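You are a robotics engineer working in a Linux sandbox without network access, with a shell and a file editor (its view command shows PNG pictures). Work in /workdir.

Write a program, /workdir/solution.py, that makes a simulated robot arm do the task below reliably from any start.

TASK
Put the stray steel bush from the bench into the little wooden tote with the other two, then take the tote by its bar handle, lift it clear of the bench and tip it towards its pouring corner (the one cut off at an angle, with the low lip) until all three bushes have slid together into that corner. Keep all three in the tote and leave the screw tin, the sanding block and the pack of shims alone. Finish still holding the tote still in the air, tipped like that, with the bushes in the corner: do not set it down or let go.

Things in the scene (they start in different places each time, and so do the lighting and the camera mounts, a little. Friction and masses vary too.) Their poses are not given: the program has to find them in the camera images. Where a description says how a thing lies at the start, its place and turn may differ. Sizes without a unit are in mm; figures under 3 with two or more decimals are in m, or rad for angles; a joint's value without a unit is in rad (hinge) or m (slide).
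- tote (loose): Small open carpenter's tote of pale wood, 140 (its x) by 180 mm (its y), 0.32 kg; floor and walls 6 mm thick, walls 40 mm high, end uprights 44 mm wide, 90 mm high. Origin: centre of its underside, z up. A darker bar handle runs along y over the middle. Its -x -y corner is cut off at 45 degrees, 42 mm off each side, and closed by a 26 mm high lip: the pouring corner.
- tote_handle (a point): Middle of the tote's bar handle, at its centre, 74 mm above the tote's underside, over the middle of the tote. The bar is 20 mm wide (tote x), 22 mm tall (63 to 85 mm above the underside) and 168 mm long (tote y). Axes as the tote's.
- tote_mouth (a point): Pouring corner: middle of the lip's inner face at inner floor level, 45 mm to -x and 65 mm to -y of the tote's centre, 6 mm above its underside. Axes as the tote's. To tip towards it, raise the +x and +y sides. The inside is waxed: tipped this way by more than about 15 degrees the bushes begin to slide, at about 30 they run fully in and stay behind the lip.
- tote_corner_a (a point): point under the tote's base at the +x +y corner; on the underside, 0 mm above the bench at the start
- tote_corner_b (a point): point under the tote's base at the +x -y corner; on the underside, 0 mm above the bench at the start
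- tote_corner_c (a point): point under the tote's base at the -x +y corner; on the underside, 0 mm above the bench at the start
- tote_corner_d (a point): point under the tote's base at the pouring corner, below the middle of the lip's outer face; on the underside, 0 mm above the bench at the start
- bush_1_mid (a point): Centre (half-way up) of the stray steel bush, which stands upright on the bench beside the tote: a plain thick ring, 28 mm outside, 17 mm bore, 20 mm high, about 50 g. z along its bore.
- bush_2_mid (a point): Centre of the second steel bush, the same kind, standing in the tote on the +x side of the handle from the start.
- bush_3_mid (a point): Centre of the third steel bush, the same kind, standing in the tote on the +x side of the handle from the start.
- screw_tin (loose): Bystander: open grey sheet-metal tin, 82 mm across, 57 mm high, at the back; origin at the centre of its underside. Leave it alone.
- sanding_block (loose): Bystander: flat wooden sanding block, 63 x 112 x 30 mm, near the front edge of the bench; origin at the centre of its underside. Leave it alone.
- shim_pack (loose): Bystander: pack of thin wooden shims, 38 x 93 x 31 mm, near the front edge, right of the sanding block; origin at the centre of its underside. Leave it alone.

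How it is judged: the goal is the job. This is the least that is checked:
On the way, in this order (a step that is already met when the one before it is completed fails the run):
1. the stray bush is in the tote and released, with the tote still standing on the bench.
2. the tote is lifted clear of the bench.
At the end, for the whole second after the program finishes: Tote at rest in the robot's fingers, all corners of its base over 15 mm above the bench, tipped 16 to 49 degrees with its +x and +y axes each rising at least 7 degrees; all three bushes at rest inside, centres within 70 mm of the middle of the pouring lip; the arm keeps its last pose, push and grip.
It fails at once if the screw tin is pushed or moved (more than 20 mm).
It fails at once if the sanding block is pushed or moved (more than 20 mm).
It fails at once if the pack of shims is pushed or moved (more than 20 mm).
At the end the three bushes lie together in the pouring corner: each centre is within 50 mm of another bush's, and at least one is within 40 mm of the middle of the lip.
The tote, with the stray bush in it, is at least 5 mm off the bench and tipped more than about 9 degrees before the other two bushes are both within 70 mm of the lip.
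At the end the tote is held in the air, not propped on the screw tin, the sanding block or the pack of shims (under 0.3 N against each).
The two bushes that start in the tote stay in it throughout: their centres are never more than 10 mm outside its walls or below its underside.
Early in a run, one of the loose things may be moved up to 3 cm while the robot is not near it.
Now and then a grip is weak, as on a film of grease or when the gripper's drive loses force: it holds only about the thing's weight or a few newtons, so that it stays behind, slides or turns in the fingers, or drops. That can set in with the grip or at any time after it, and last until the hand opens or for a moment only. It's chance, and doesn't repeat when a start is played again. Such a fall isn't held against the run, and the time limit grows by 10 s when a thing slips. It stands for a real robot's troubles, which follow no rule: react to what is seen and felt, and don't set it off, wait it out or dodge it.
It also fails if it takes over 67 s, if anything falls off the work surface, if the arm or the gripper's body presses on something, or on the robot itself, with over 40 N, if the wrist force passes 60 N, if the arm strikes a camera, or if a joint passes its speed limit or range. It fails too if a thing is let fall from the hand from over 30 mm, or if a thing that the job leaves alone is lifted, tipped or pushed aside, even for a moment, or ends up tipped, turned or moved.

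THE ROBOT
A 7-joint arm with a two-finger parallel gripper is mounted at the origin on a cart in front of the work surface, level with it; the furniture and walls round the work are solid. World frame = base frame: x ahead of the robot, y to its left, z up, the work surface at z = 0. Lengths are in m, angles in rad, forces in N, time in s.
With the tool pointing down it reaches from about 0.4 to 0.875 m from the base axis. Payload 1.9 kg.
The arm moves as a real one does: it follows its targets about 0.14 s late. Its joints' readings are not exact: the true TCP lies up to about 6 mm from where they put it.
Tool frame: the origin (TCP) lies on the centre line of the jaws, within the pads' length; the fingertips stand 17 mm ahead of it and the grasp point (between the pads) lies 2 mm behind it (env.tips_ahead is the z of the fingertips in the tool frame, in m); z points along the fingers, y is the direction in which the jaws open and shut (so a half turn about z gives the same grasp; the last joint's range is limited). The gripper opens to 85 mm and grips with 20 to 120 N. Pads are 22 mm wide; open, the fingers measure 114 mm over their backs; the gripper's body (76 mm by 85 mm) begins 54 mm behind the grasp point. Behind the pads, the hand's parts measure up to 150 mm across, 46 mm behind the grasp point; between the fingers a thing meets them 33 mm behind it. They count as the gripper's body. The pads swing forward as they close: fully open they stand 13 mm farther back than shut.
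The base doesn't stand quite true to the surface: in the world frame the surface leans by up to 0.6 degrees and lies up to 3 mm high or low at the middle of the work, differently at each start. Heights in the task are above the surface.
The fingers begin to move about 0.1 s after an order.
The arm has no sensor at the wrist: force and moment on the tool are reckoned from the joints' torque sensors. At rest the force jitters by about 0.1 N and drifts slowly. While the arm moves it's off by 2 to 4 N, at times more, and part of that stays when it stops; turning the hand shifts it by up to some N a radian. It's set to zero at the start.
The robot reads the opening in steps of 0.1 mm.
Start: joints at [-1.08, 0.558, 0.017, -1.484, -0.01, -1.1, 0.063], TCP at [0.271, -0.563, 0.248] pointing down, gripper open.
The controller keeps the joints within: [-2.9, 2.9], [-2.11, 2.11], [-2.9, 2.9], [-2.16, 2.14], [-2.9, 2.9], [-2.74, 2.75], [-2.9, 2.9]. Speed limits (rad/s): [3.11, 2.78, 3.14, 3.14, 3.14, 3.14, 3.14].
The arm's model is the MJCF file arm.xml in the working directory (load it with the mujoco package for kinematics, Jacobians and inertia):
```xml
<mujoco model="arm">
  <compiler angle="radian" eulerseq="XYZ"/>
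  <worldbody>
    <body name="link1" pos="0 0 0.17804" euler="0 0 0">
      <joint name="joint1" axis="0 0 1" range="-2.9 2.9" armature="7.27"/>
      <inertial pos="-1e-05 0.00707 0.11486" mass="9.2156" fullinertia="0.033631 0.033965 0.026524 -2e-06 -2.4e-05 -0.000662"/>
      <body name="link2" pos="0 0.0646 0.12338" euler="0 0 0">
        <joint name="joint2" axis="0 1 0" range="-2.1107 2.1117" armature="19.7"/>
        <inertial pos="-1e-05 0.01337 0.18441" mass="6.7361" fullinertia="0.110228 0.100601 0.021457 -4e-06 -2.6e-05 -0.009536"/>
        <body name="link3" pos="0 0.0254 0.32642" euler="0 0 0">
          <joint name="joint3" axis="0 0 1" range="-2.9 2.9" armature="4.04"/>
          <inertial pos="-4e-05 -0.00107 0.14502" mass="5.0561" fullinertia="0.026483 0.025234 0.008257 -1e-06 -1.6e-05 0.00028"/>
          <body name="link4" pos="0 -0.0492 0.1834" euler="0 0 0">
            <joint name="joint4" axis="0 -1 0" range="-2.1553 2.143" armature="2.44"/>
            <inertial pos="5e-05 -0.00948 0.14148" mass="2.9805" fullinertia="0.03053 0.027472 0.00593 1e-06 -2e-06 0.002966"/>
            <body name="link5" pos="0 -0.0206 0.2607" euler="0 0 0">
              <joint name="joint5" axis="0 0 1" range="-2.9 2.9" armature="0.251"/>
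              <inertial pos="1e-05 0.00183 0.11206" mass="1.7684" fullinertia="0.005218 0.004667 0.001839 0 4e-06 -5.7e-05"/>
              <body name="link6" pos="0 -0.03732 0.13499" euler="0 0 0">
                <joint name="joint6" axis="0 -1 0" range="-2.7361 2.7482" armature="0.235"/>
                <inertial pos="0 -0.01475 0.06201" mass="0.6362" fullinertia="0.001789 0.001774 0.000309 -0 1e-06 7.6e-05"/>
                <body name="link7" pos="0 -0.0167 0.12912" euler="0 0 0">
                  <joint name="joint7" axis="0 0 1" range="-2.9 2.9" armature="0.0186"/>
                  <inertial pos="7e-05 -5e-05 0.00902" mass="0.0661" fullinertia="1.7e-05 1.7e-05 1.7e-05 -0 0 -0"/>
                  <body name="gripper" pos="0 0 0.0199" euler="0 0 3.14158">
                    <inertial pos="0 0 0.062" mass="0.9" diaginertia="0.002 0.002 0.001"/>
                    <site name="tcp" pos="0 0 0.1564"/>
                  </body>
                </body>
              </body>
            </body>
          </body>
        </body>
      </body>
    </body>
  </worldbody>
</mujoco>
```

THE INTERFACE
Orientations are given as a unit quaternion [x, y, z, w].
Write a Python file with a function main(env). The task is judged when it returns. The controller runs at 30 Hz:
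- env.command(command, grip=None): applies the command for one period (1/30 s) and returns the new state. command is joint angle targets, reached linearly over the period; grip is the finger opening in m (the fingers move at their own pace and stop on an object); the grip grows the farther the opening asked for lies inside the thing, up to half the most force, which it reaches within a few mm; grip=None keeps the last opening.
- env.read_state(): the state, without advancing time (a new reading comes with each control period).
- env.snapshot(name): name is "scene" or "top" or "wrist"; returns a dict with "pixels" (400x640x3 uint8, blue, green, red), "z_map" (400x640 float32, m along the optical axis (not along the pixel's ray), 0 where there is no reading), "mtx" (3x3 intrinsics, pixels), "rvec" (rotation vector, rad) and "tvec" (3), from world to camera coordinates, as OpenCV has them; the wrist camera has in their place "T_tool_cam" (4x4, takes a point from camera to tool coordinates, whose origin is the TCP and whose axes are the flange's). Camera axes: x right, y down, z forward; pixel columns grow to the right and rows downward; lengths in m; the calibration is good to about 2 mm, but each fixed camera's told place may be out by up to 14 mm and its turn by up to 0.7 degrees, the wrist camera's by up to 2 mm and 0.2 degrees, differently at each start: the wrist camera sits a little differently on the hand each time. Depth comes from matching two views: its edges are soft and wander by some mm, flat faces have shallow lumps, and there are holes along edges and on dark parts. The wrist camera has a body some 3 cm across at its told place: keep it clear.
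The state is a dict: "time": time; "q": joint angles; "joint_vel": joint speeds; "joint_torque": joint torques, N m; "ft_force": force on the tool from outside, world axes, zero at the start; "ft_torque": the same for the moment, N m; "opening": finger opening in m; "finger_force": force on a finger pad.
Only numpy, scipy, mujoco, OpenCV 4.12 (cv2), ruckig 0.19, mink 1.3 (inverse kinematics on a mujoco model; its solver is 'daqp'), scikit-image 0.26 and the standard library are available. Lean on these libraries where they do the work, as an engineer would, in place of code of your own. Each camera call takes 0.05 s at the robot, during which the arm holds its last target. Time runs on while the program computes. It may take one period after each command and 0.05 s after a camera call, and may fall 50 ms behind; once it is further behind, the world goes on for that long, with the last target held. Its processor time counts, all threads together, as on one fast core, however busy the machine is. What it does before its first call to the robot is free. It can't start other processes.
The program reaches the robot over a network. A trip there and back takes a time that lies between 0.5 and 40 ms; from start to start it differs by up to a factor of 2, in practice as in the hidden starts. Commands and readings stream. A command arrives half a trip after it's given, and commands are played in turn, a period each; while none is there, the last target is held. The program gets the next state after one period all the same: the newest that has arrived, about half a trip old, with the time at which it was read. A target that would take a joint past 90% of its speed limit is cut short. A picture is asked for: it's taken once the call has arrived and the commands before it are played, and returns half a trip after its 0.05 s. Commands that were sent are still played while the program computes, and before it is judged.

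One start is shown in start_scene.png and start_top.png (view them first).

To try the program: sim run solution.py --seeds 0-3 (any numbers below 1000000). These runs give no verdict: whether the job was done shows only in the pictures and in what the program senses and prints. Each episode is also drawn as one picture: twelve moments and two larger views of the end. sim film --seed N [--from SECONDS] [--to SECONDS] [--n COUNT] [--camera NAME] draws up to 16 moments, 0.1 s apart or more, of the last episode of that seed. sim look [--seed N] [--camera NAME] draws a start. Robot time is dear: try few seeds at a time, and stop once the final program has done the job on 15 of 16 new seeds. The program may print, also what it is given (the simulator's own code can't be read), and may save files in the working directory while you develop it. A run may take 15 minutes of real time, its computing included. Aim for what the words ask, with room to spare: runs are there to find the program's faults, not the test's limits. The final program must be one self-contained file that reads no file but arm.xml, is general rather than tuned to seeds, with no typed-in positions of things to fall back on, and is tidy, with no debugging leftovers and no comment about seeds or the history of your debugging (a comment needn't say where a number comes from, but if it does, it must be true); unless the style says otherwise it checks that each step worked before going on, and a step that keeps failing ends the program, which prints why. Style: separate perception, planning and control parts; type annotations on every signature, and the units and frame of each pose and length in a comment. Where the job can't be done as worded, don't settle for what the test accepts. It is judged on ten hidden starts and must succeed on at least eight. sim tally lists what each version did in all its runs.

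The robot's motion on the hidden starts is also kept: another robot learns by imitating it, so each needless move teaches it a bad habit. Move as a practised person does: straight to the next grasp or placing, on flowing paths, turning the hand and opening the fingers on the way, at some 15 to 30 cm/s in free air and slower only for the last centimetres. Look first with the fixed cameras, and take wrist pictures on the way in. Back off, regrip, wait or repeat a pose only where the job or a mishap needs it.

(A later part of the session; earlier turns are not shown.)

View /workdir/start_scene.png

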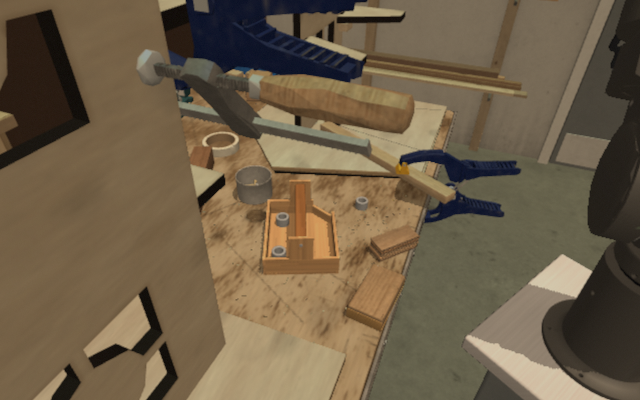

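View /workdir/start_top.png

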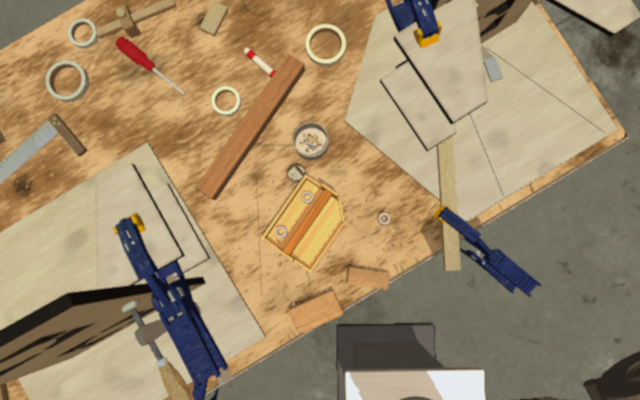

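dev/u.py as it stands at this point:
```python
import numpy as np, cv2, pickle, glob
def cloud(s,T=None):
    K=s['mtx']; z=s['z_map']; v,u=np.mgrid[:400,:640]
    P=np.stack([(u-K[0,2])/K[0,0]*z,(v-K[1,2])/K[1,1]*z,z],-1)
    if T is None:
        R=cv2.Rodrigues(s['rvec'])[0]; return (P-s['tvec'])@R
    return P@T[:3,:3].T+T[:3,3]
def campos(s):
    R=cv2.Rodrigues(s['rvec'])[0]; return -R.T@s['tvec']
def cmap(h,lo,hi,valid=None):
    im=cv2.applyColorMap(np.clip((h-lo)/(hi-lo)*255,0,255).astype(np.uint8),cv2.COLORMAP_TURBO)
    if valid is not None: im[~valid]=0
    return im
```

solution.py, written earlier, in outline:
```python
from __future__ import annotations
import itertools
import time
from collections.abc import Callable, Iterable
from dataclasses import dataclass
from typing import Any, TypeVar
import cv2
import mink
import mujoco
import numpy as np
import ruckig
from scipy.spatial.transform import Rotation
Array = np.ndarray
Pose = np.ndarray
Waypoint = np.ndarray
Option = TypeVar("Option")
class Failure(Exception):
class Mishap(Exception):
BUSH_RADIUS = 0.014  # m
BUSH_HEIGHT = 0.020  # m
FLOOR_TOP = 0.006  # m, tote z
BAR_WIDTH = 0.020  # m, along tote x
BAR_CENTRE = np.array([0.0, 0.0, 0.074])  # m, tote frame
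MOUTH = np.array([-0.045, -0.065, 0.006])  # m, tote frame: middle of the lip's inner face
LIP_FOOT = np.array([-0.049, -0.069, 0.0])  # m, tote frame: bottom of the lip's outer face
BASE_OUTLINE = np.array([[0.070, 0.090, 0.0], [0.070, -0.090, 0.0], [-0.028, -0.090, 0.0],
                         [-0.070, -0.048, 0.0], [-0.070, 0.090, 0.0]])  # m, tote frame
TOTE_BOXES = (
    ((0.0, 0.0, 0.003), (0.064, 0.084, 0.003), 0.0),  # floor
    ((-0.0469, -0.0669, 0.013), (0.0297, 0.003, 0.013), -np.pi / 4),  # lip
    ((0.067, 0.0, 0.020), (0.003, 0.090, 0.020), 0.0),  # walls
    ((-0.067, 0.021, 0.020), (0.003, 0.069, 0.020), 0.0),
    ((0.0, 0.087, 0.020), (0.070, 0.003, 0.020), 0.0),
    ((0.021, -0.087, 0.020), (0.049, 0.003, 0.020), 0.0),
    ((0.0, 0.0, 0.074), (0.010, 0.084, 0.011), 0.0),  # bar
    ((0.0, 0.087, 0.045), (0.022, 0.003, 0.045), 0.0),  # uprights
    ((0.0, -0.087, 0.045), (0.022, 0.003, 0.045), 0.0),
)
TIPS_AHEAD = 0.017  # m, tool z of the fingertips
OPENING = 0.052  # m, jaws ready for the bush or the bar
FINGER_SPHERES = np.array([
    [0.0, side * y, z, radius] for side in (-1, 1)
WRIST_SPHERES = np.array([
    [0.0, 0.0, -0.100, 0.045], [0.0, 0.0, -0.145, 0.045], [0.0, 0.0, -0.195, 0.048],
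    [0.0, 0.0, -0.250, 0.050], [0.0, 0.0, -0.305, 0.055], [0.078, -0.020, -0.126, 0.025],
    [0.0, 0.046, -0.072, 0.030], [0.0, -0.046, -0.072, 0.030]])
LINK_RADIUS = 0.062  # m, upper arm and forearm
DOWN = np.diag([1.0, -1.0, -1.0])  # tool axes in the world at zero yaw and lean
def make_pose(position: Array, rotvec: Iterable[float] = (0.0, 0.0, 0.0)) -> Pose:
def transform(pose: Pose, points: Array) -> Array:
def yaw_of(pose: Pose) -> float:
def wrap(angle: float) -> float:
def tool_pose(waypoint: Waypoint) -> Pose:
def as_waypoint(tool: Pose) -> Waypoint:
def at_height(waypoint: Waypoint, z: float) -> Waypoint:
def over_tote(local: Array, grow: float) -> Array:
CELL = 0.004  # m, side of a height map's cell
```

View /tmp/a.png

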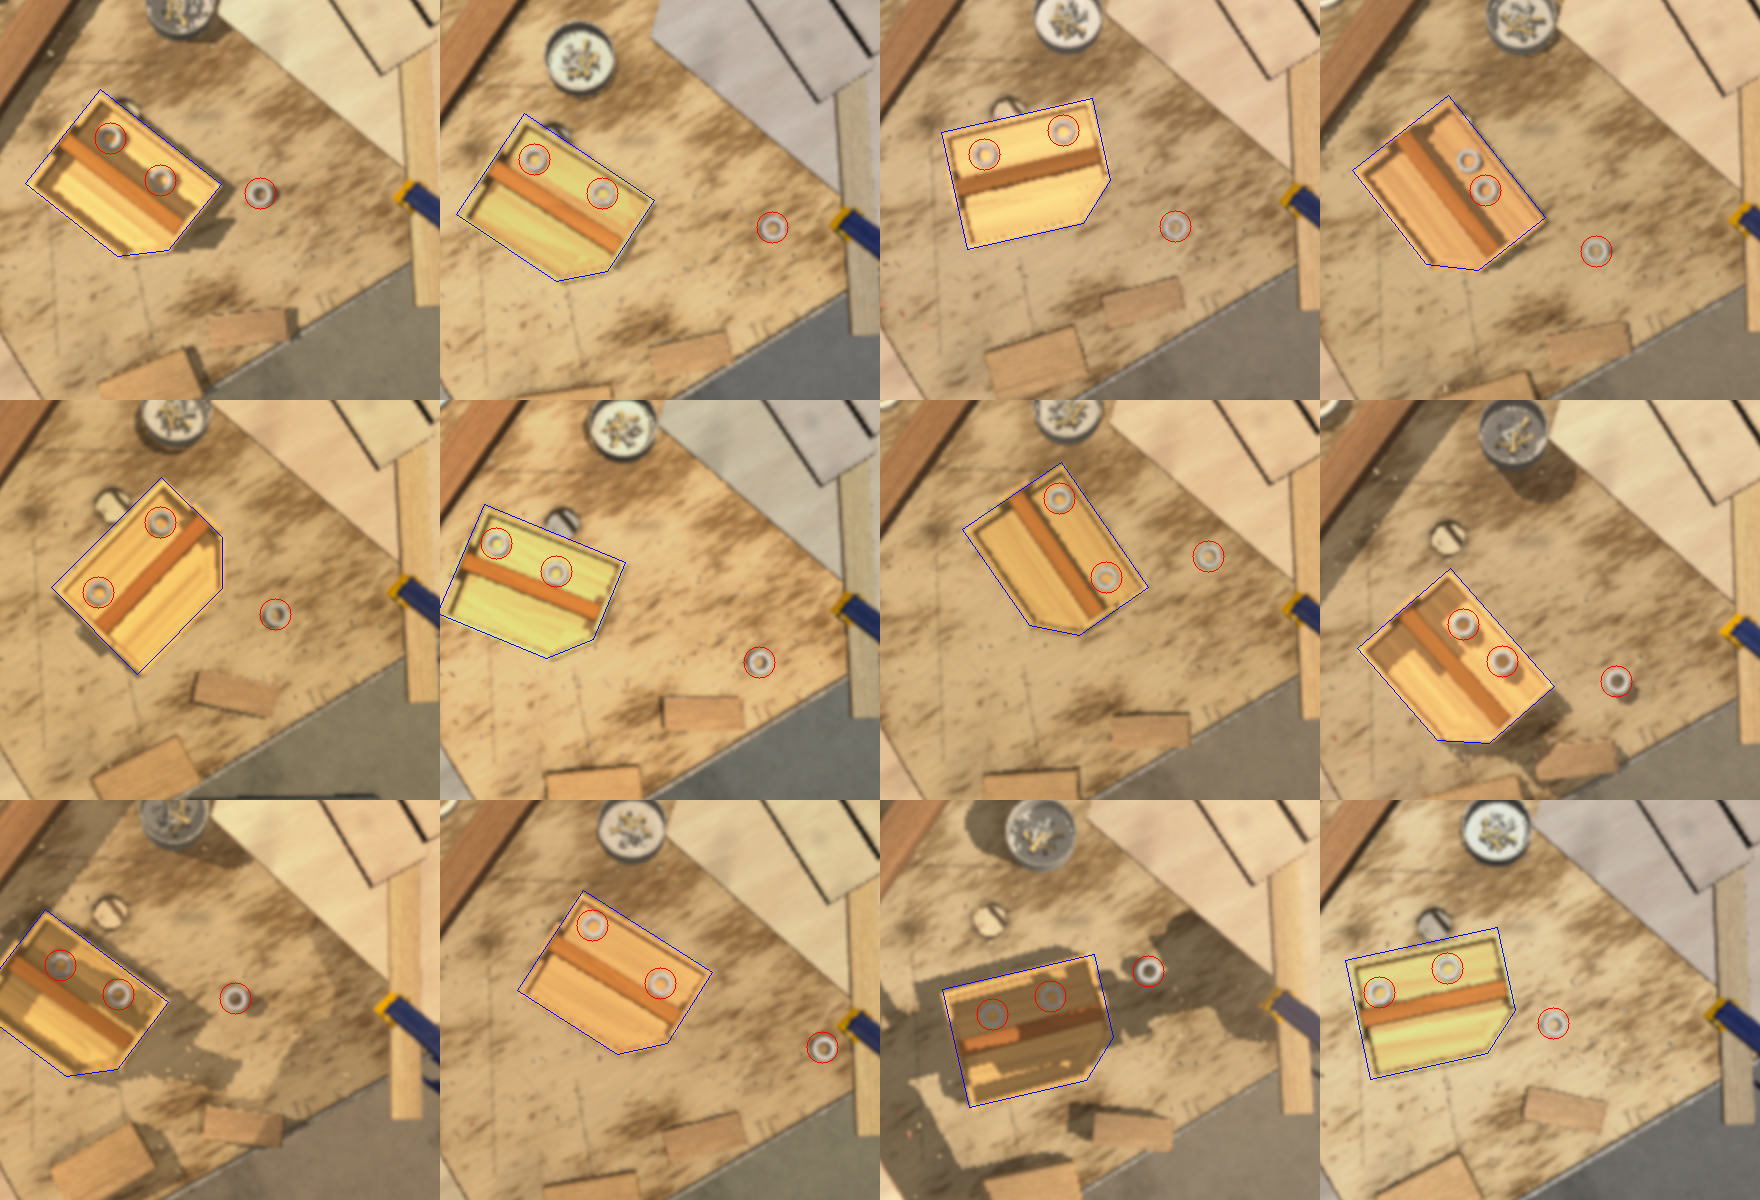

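```bash
cd /workdir; cat > dev/t2.py <<'E'
import sys,os; os.chdir('/workdir'); sys.path.insert(0,'/workdir'); sys.path.insert(0,'/workdir/dev')
from u import *; import solution as S, time
np.set_printoptions(precision=3,suppress=True,linewidth=200)
cv2.setNumThreads(1)
fs=sorted(glob.glob('/workdir/data/cap_*'),key=len)
F=S.ToteFinder();arm=S.Arm();t=[]
for f in fs:
    d=pickle.load(open(f,'rb'));s=d['top']
    v=S.View(s,np.linalg.inv(S.make_pose(s['tvec'],s['rvec'])))
    T=F.search(v,np.array([.55,.2]),.3)
    B=[b for b in S.find_bushes(v,T[:3,3],.35) if not S.over_tote(S.transform(np.linalg.inv(T),b.foot),0)][0]
    t0=time.process_time()
    P=v.solid(1); q=d['state']['q']
    P=P[np.hypot(P[:,0],P[:,1])>.25]; sp=arm.link_spheres(q)
    from scipy.spatial import cKDTree
    hi=P[:,2]>.2; k=np.ones(len(P),bool);k[hi]=cKDTree(sp[:,:3]).query(P[hi])[0]>.14;P=P[k]
    Pn=P[np.linalg.norm(P[:,:2]-B.foot[:2],axis=1)>.024]
    C=S.Clutter(Pn[~S.over_tote(S.transform(np.linalg.inv(T),Pn),.012)],T[2,3],np.array([.5,.1]),.55)
    N=S.Clutter(Pn[Pn[:,2]<.12],B.foot[2],B.foot,.12)
    t1=time.process_time()
    pl=S.Planner(arm,C,lambda:None)
    st=S.as_waypoint(arm.tool(q))
    g=np.array([*B.foot+[0,0,.024],0,0,-np.pi/2])
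    print('tote',T[:2,3],round(np.degrees(S.yaw_of(T))),'bush',B.foot,'vertical hand gap',round(pl._hand_margin([g,g])+.03,3), 'clutter t',round(t1-t0,3))
    try:
        r=pl.release(T,st[5]);g=pl.bush_grasp(B,N,r[5]);ro=pl.route(st,S.at_height(g,.135));t2=time.process_time()
        print('   rel',r,'grasp',g,len(ro),round(t2-t1,3))
    except S.Failure as e: print(e)
    try:
        t2=time.process_time();p=pl.tip(T,r[5]);e=S.as_waypoint(p.tipped(T)@p.grasp)
        print('   tip',S.as_waypoint(p.grasp)[3:],p.landing[:2,3],round(np.degrees(S.yaw_of(p.landing))),'margins',round(pl._hand_margin([e,e]),3),round(pl._arm_margin(e),3),arm.state.q,round(time.process_time()-t2,3))
    except S.Failure as e: print(e)
    H=np.where(C.spread==0,C.tops,0).max(-1)[::-1,::-1]
    im=cv2.resize(cmap(H,0,.6),None,fx=1.6,fy=1.6,interpolation=0)
    px=lambda p:((len(H)-(p[...,:2]-C.origin[:2])/S.CELL)[...,::-1]*1.6).astype(np.int32)
    cv2.polylines(im,[px(S.transform(T,S.BASE_OUTLINE))],True,(255,255,255));cv2.circle(im,tuple(px(B.foot)),5,(255,255,255))
    for x in np.vstack([arm.link_spheres(arm.state.q)[8:],S.placed(S.tool_pose(e),S.WRIST_SPHERES)]): cv2.circle(im,tuple(px(x)),int(x[3]*400),(0,255,0))
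    t.append(im)
cv2.imwrite('/tmp/a.png',np.vstack([np.hstack(t[i:i+4]) for i in range(0,12,4)]))
E
OMP_NUM_THREADS=1 python dev/t2.py
```

View /tmp/a.png

```text
tote [0.538 0.268] -40 bush [0.526 0.107 0.012] vertical hand gap 0.061 clutter t 0.062
   rel [ 0.507  0.294  0.051  0.    -0.    -0.698] grasp [ 0.526  0.107  0.036  0.    -0.    -0.698] 1 0.012
   tip [-0.349 -0.    -1.571] [0.06 0.  ] 30 margins 0.114 0.002 [ 0.751  0.526 -0.309 -2.047 -0.258 -0.217  2.573] 0.223
tote [0.526 0.268] -36 bush [ 0.493  0.017 -0.007] vertical hand gap 0.033 clutter t 0.057
   rel [ 0.493  0.292  0.026  0.    -0.    -0.628] grasp [ 0.493  0.017  0.017  0.    -0.    -1.152] 1 0.013
   tip [-0.349 -0.    -1.571] [0.03 0.03] 30 margins 0.092 0.002 [ 0.839  0.583 -0.327 -2.049 -0.228 -0.162  2.566] 0.23
tote [0.542 0.228] 12 bush [0.478 0.056 0.001] vertical hand gap 0.031 clutter t 0.055
   rel [ 0.502  0.219  0.036  0.    -0.     0.209] grasp [ 0.478  0.056  0.025  0.    -0.     0.209] 1 0.01
   tip [ 0.    -0.    -1.571] [0. 0.] 15 margins 0.032 0.01 [-0.209  0.491  0.344 -2.013  0.813 -0.565  0.499] 0.021
tote [0.538 0.272] -52 bush [0.474 0.101 0.005] vertical hand gap 0.041 clutter t 0.055
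   rel [ 0.513  0.304  0.042  0.    -0.    -0.908] grasp [ 0.474  0.101  0.029  0.    -0.    -0.908] 1 0.011
   tip [ 0.    -0.     1.571] [0.06 0.06] 15 margins 0.069 0.002 [ 0.943  0.663 -0.472 -2.027 -0.089  0.044 -0.194] 0.08
tote [0.518 0.24 ] 44 bush [ 0.473  0.094 -0.007] vertical hand gap 0.047 clutter t 0.054
   rel [ 0.489  0.212  0.027  0.    -0.     0.768] grasp [ 0.473  0.094  0.017  0.    -0.     0.768] 1 0.011
   tip [-0.175 -0.    -1.571] [0. 0.] 0 margins 0.026 0.016 [-0.079  0.489  0.283 -1.992  0.644 -0.55   0.466] 0.015
tote [0.534 0.296] -24 bush [ 0.443  0.033 -0.009] vertical hand gap 0.035 clutter t 0.056
   rel [ 0.497  0.313  0.029  0.    -0.    -0.419] grasp [ 0.445  0.033  0.015 -0.01   0.139 -0.419] 1 0.027
   tip [ 0.    -0.    -1.571] [ 0.06 -0.06] 0 margins 0.113 -0.011 [ 0.628  0.54  -0.453 -2.101  1.868 -0.275  0.502] 0.131
tote [0.574 0.224] -56 bush [ 0.577  0.042 -0.007] vertical hand gap -0.002 clutter t 0.055
there is no room to move the hand
   tip [-0.175 -0.     1.571] [ 0.06 -0.03] 0 margins 0.089 0.001 [ 0.977  0.678 -0.535 -2.05  -0.437 -0.241  0.445] 0.047
tote [0.446 0.256] -48 bush [0.431 0.066 0.001] vertical hand gap 0.032 clutter t 0.056
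   rel [ 0.419  0.286  0.035  0.    -0.    -0.838] grasp [ 0.433  0.066  0.025 -0.021  0.138 -0.838] 1 0.03
   tip [-0.175 -0.     1.571] [0.06 0.06] 15 margins 0.047 -0.017 [ 1.163  0.648 -0.593 -2.106 -0.016 -0.106 -0.206] 0.102
tote [0.502 0.3  ] -36 bush [0.515 0.105 0.003] vertical hand gap 0.062 clutter t 0.054
there is no room to put the bush in the tote
   tip [ 0.    -0.    -1.571] [0. 0.] 15 margins 0.056 -0.013 [ 1.043  0.585 -0.668 -2.106  1.862 -0.272  0.725] 0.088
tote [0.554 0.212] -32 bush [ 0.479 -0.038 -0.008] vertical hand gap -0.003 clutter t 0.058
there is no room to grasp the bush
   tip [-0.175 -0.    -1.571] [0.03 0.06] 15 margins 0.119 0.001 [ 0.668  0.577 -0.234 -2.05  -0.057 -0.042  2.463] 0.194
tote [0.478 0.204] 12 bush [0.545 0.064 0.016] vertical hand gap 0.031 clutter t 0.055
   rel [ 0.438  0.195  0.048  0.    -0.     0.209] grasp [ 0.545  0.064  0.04   0.    -0.    -0.052] 2 0.014
   tip [ 0.    -0.    -1.571] [0. 0.] 30 margins 0.035 0.013 [-0.202  0.474  0.24  -2.004  0.746 -0.785  0.28 ] 0.053
tote [0.518 0.288] 12 bush [0.497 0.148 0.013] vertical hand gap 0.039 clutter t 0.054
   rel [ 0.478  0.279  0.049  0.    -0.     0.209] grasp [ 0.497  0.148  0.037  0.    -0.     0.209] 1 0.01
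   tip [ 0.    -0.    -1.571] [ 0.   -0.03] 15 margins 0.045 0.002 [-0.145  0.448  0.343 -2.045  0.842 -0.541  0.538] 0.027
```

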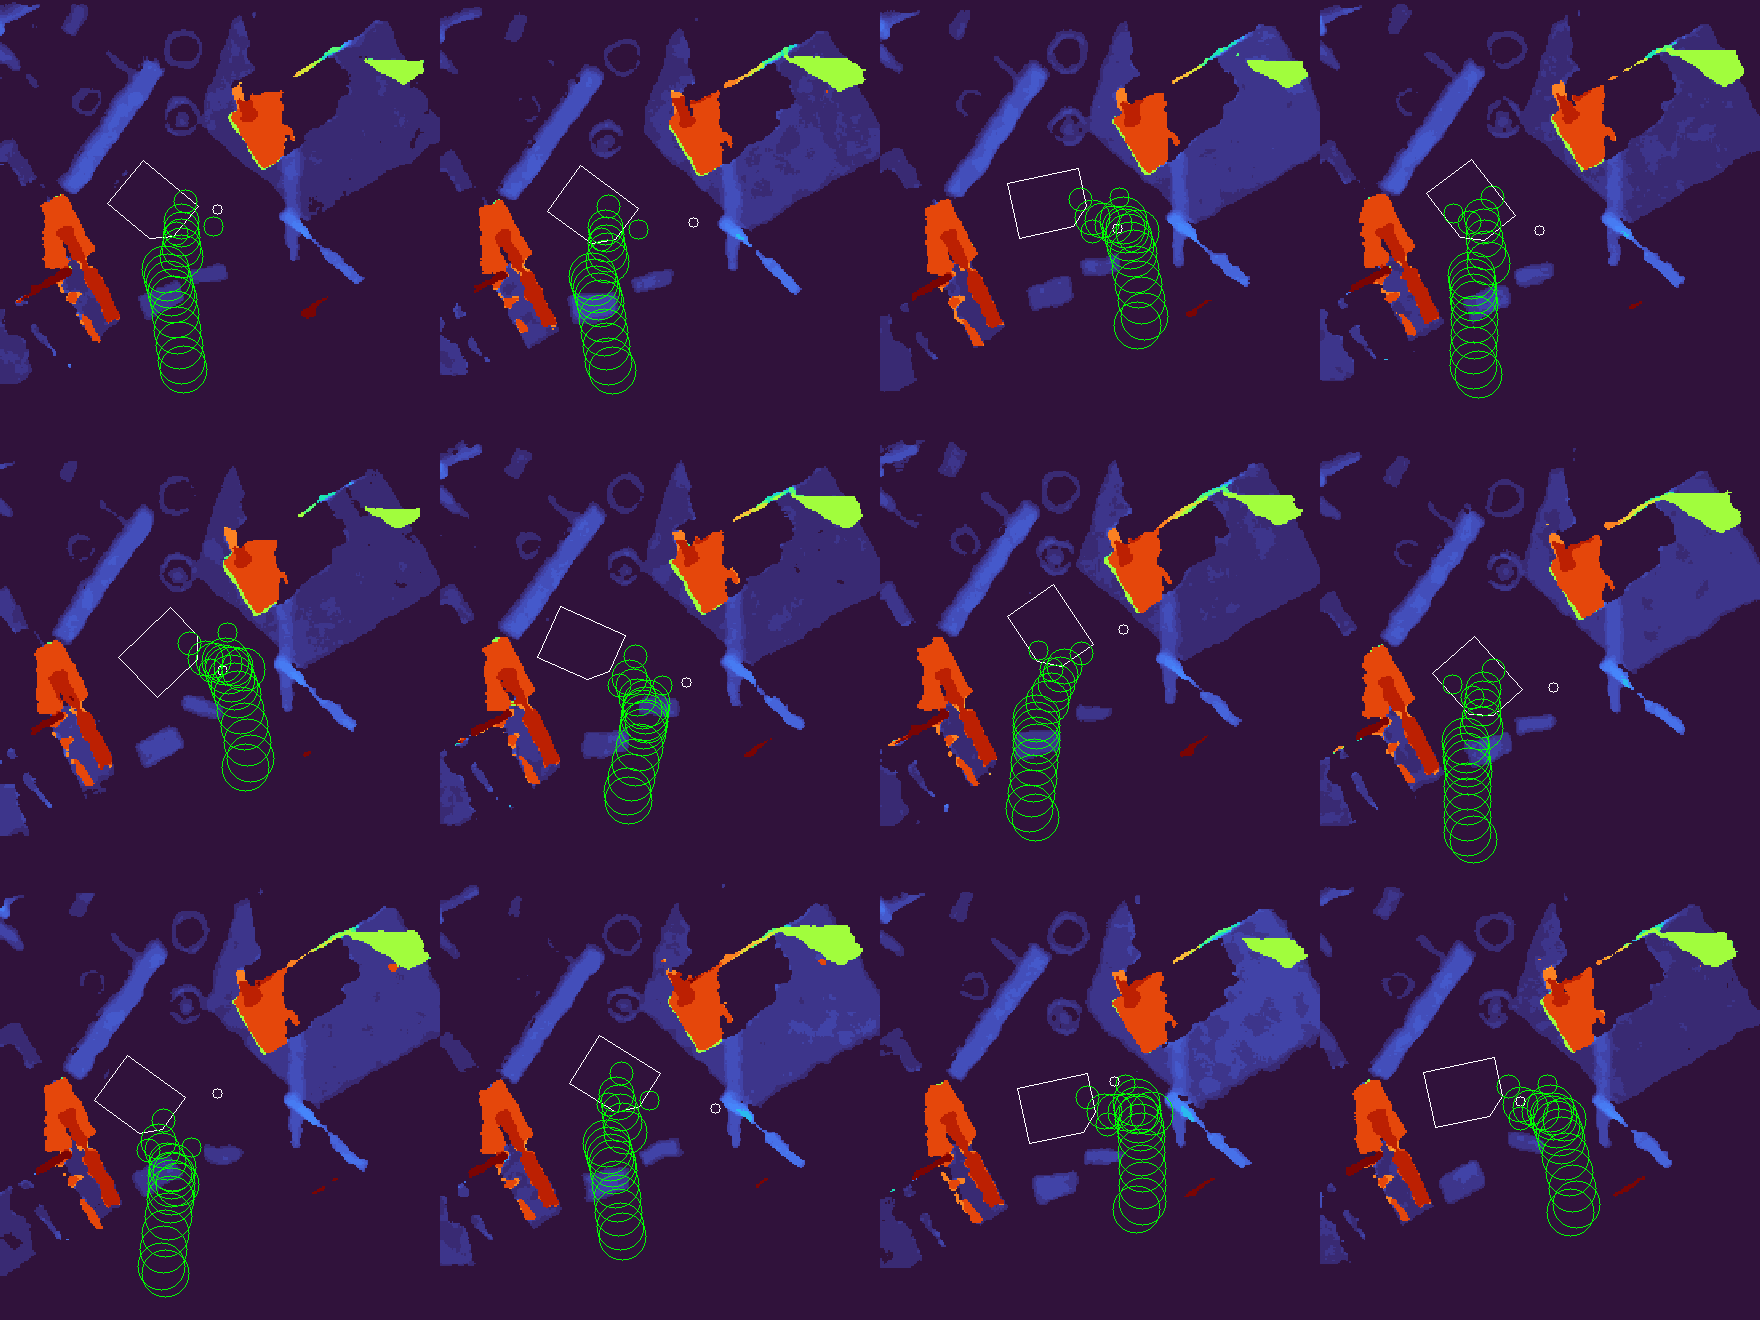

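```bash
cd /workdir; cat >> solution.py <<'E'


# ======================================================================================
# Control
# ======================================================================================

PERIOD = 1 / 30  # s
FREE_SPEED = 0.28  # m/s
ACCELERATION = 0.8  # m/s^2
YAW_LEVER = 0.16  # m: a turn of one radian is paced like a move of this length
LEAN_LEVER = 0.50  # m: the same for leaning the hand
ARM_LAG = 0.14  # s
FORCE_LIMIT = 22.0  # N at the tool: more than this means that something is in the way


@dataclass
class Stroke:
    """One straight rest-to-rest move. Overlapping strokes add up to a flowing path."""

    change: Waypoint
    progress: ruckig.Trajectory  # from 0 to 1
    clock: float = 0.0  # s

    def still_to_go(self) -> Waypoint:
        return self.change * (1 - self.progress.at_time(min(self.clock, self.progress.duration))[0][0])


class Robot:
    """Streams joint targets, works the gripper, takes pictures and watches force and grip."""

    def __init__(self, env: Any, arm: Arm) -> None:
        self.env = env
        self.arm = arm
        self.timing = ruckig.Ruckig(1)
        self.state = env.read_state()
        self.q = np.array(self.state["q"])  # rad, last target
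        self.goal = as_waypoint(arm.tool(self.q))  # where the running strokes end
        self.strokes: list[Stroke] = []
        self.grip: float | None = None  # m, opening asked for
        self.held: float | None = None  # m, opening on the thing in the fingers
        self.last_call = time.process_time()

    def tool(self) -> Pose:
        """Measured tool pose (world)."""
        return self.arm.tool(self.state["q"])

    def go(self, target: Waypoint, speed: float = FREE_SPEED) -> None:
        """Start a stroke from the present goal to `target`, on top of those still running."""
        change = target - self.goal
        length = max(np.linalg.norm(change[:3]), LEAN_LEVER * np.linalg.norm(change[3:5]),
                     YAW_LEVER * abs(change[5]), 1e-4)  # m
        request = ruckig.InputParameter(1)
        request.current_position, request.target_position = [0.0], [1.0]
        request.max_velocity = [speed / length]
        request.max_acceleration = [ACCELERATION / length]
        request.max_jerk = [6 * ACCELERATION / length]
        progress = ruckig.Trajectory(1)
        self.timing.calculate(request, progress)
        self.strokes.append(Stroke(change, progress))
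        self.goal = target.copy()

    def _advance(self, seconds: float) -> None:
        for stroke in self.strokes:
            stroke.clock += seconds
        self.strokes = [s for s in self.strokes if s.clock < s.progress.duration]
        target = self.goal - sum(stroke.still_to_go() for stroke in self.strokes)
        self.q = self.arm.solve(tool_pose(target), self.q, 2)
        self.state = self.env.command(self.q, self.grip)
        self.last_call = time.process_time()

    def step(self) -> None:
        """One control period."""
        self._advance(PERIOD)

    def time_left(self) -> float:
        """Time until the last stroke ends (s)."""
        return max((s.progress.duration - s.clock for s in self.strokes), default=0.0)

    def run(self, until_left: float = 0.0) -> None:
        """Play the strokes until they have no more than `until_left` (s) to go."""
        while self.time_left() > until_left:
            self.step()

    def wait(self, seconds: float) -> None:
        for _ in range(round(seconds / PERIOD)):
            self.step()
E
cat > dev/rec.py <<'E'
import sys, pickle, time, numpy as np
sys.path.insert(0,'/workdir')
class Rec:
    def __init__(s,env): s.env=env; s.log=[]; s.shots=[]; s.tips_ahead=env.tips_ahead; s.t=time.process_time()
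    def command(s,q,grip=None):
        c=time.process_time()-s.t; st=s.env.command(q,grip); s.log.append((np.array(q),grip,st,c)); s.t=time.process_time(); return st
    def read_state(s): return s.env.read_state()
    def snapshot(s,n):
        a=s.env.read_state(); r=s.env.snapshot(n); s.shots.append((n,r,a,s.env.read_state(),len(s.log))); s.t=time.process_time(); return r
    def save(s,name=None):
        f='/workdir/data/%s.pkl'%(name or 'run_%d'%(time.time()*1e3%1e9)); pickle.dump((s.log,s.shots),open(f,'wb')); print(f)
E
cat > dev/explore.py <<'E'
import sys; sys.path.insert(0,'/workdir/dev')
from rec import *; import solution as S
arm=S.Arm()
def main(env):
    e=Rec(env); r=S.Robot(e,arm)
    e.snapshot('top')
    r.go(np.array([.47,.09,.15,0,0,0.]));r.run(1.0);e.snapshot('wrist');r.run(.7);e.snapshot('wrist');r.run(.4);e.snapshot('wrist');r.run(.2);e.snapshot('wrist');r.run();e.snapshot('wrist');r.wait(.5)
    for n in('wrist','top','scene'):e.snapshot(n)
    r.go(np.array([.50,.22,.14,0,0,0.75]));r.run(.5);e.snapshot('wrist');r.run(.2);e.snapshot('wrist');r.run();r.wait(.5)
    for n in('wrist','top','scene'):e.snapshot(n)
    r.go(np.array([.52,.24,.14,0,0,-0.8]));r.run(.3);e.snapshot('wrist');r.run();r.wait(.5)
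    for n in('wrist','top','scene'):e.snapshot(n)
    e.save('explore')
E
sim run dev/explore.py --seeds 1
```

```text
seed 1: ran (9.76 s, 0.05 s of it while the program computed)
  peaks (forces smoothed over 0.04 s; joint_speed as a share of its limit): {'wrist_N': 1.45, 'joint_speed': 0.54}
  printed:
    /workdir/data/explore.pkl
seed 1 drawn, picture: /workdir/pics/film_13_1.png
1 run
```

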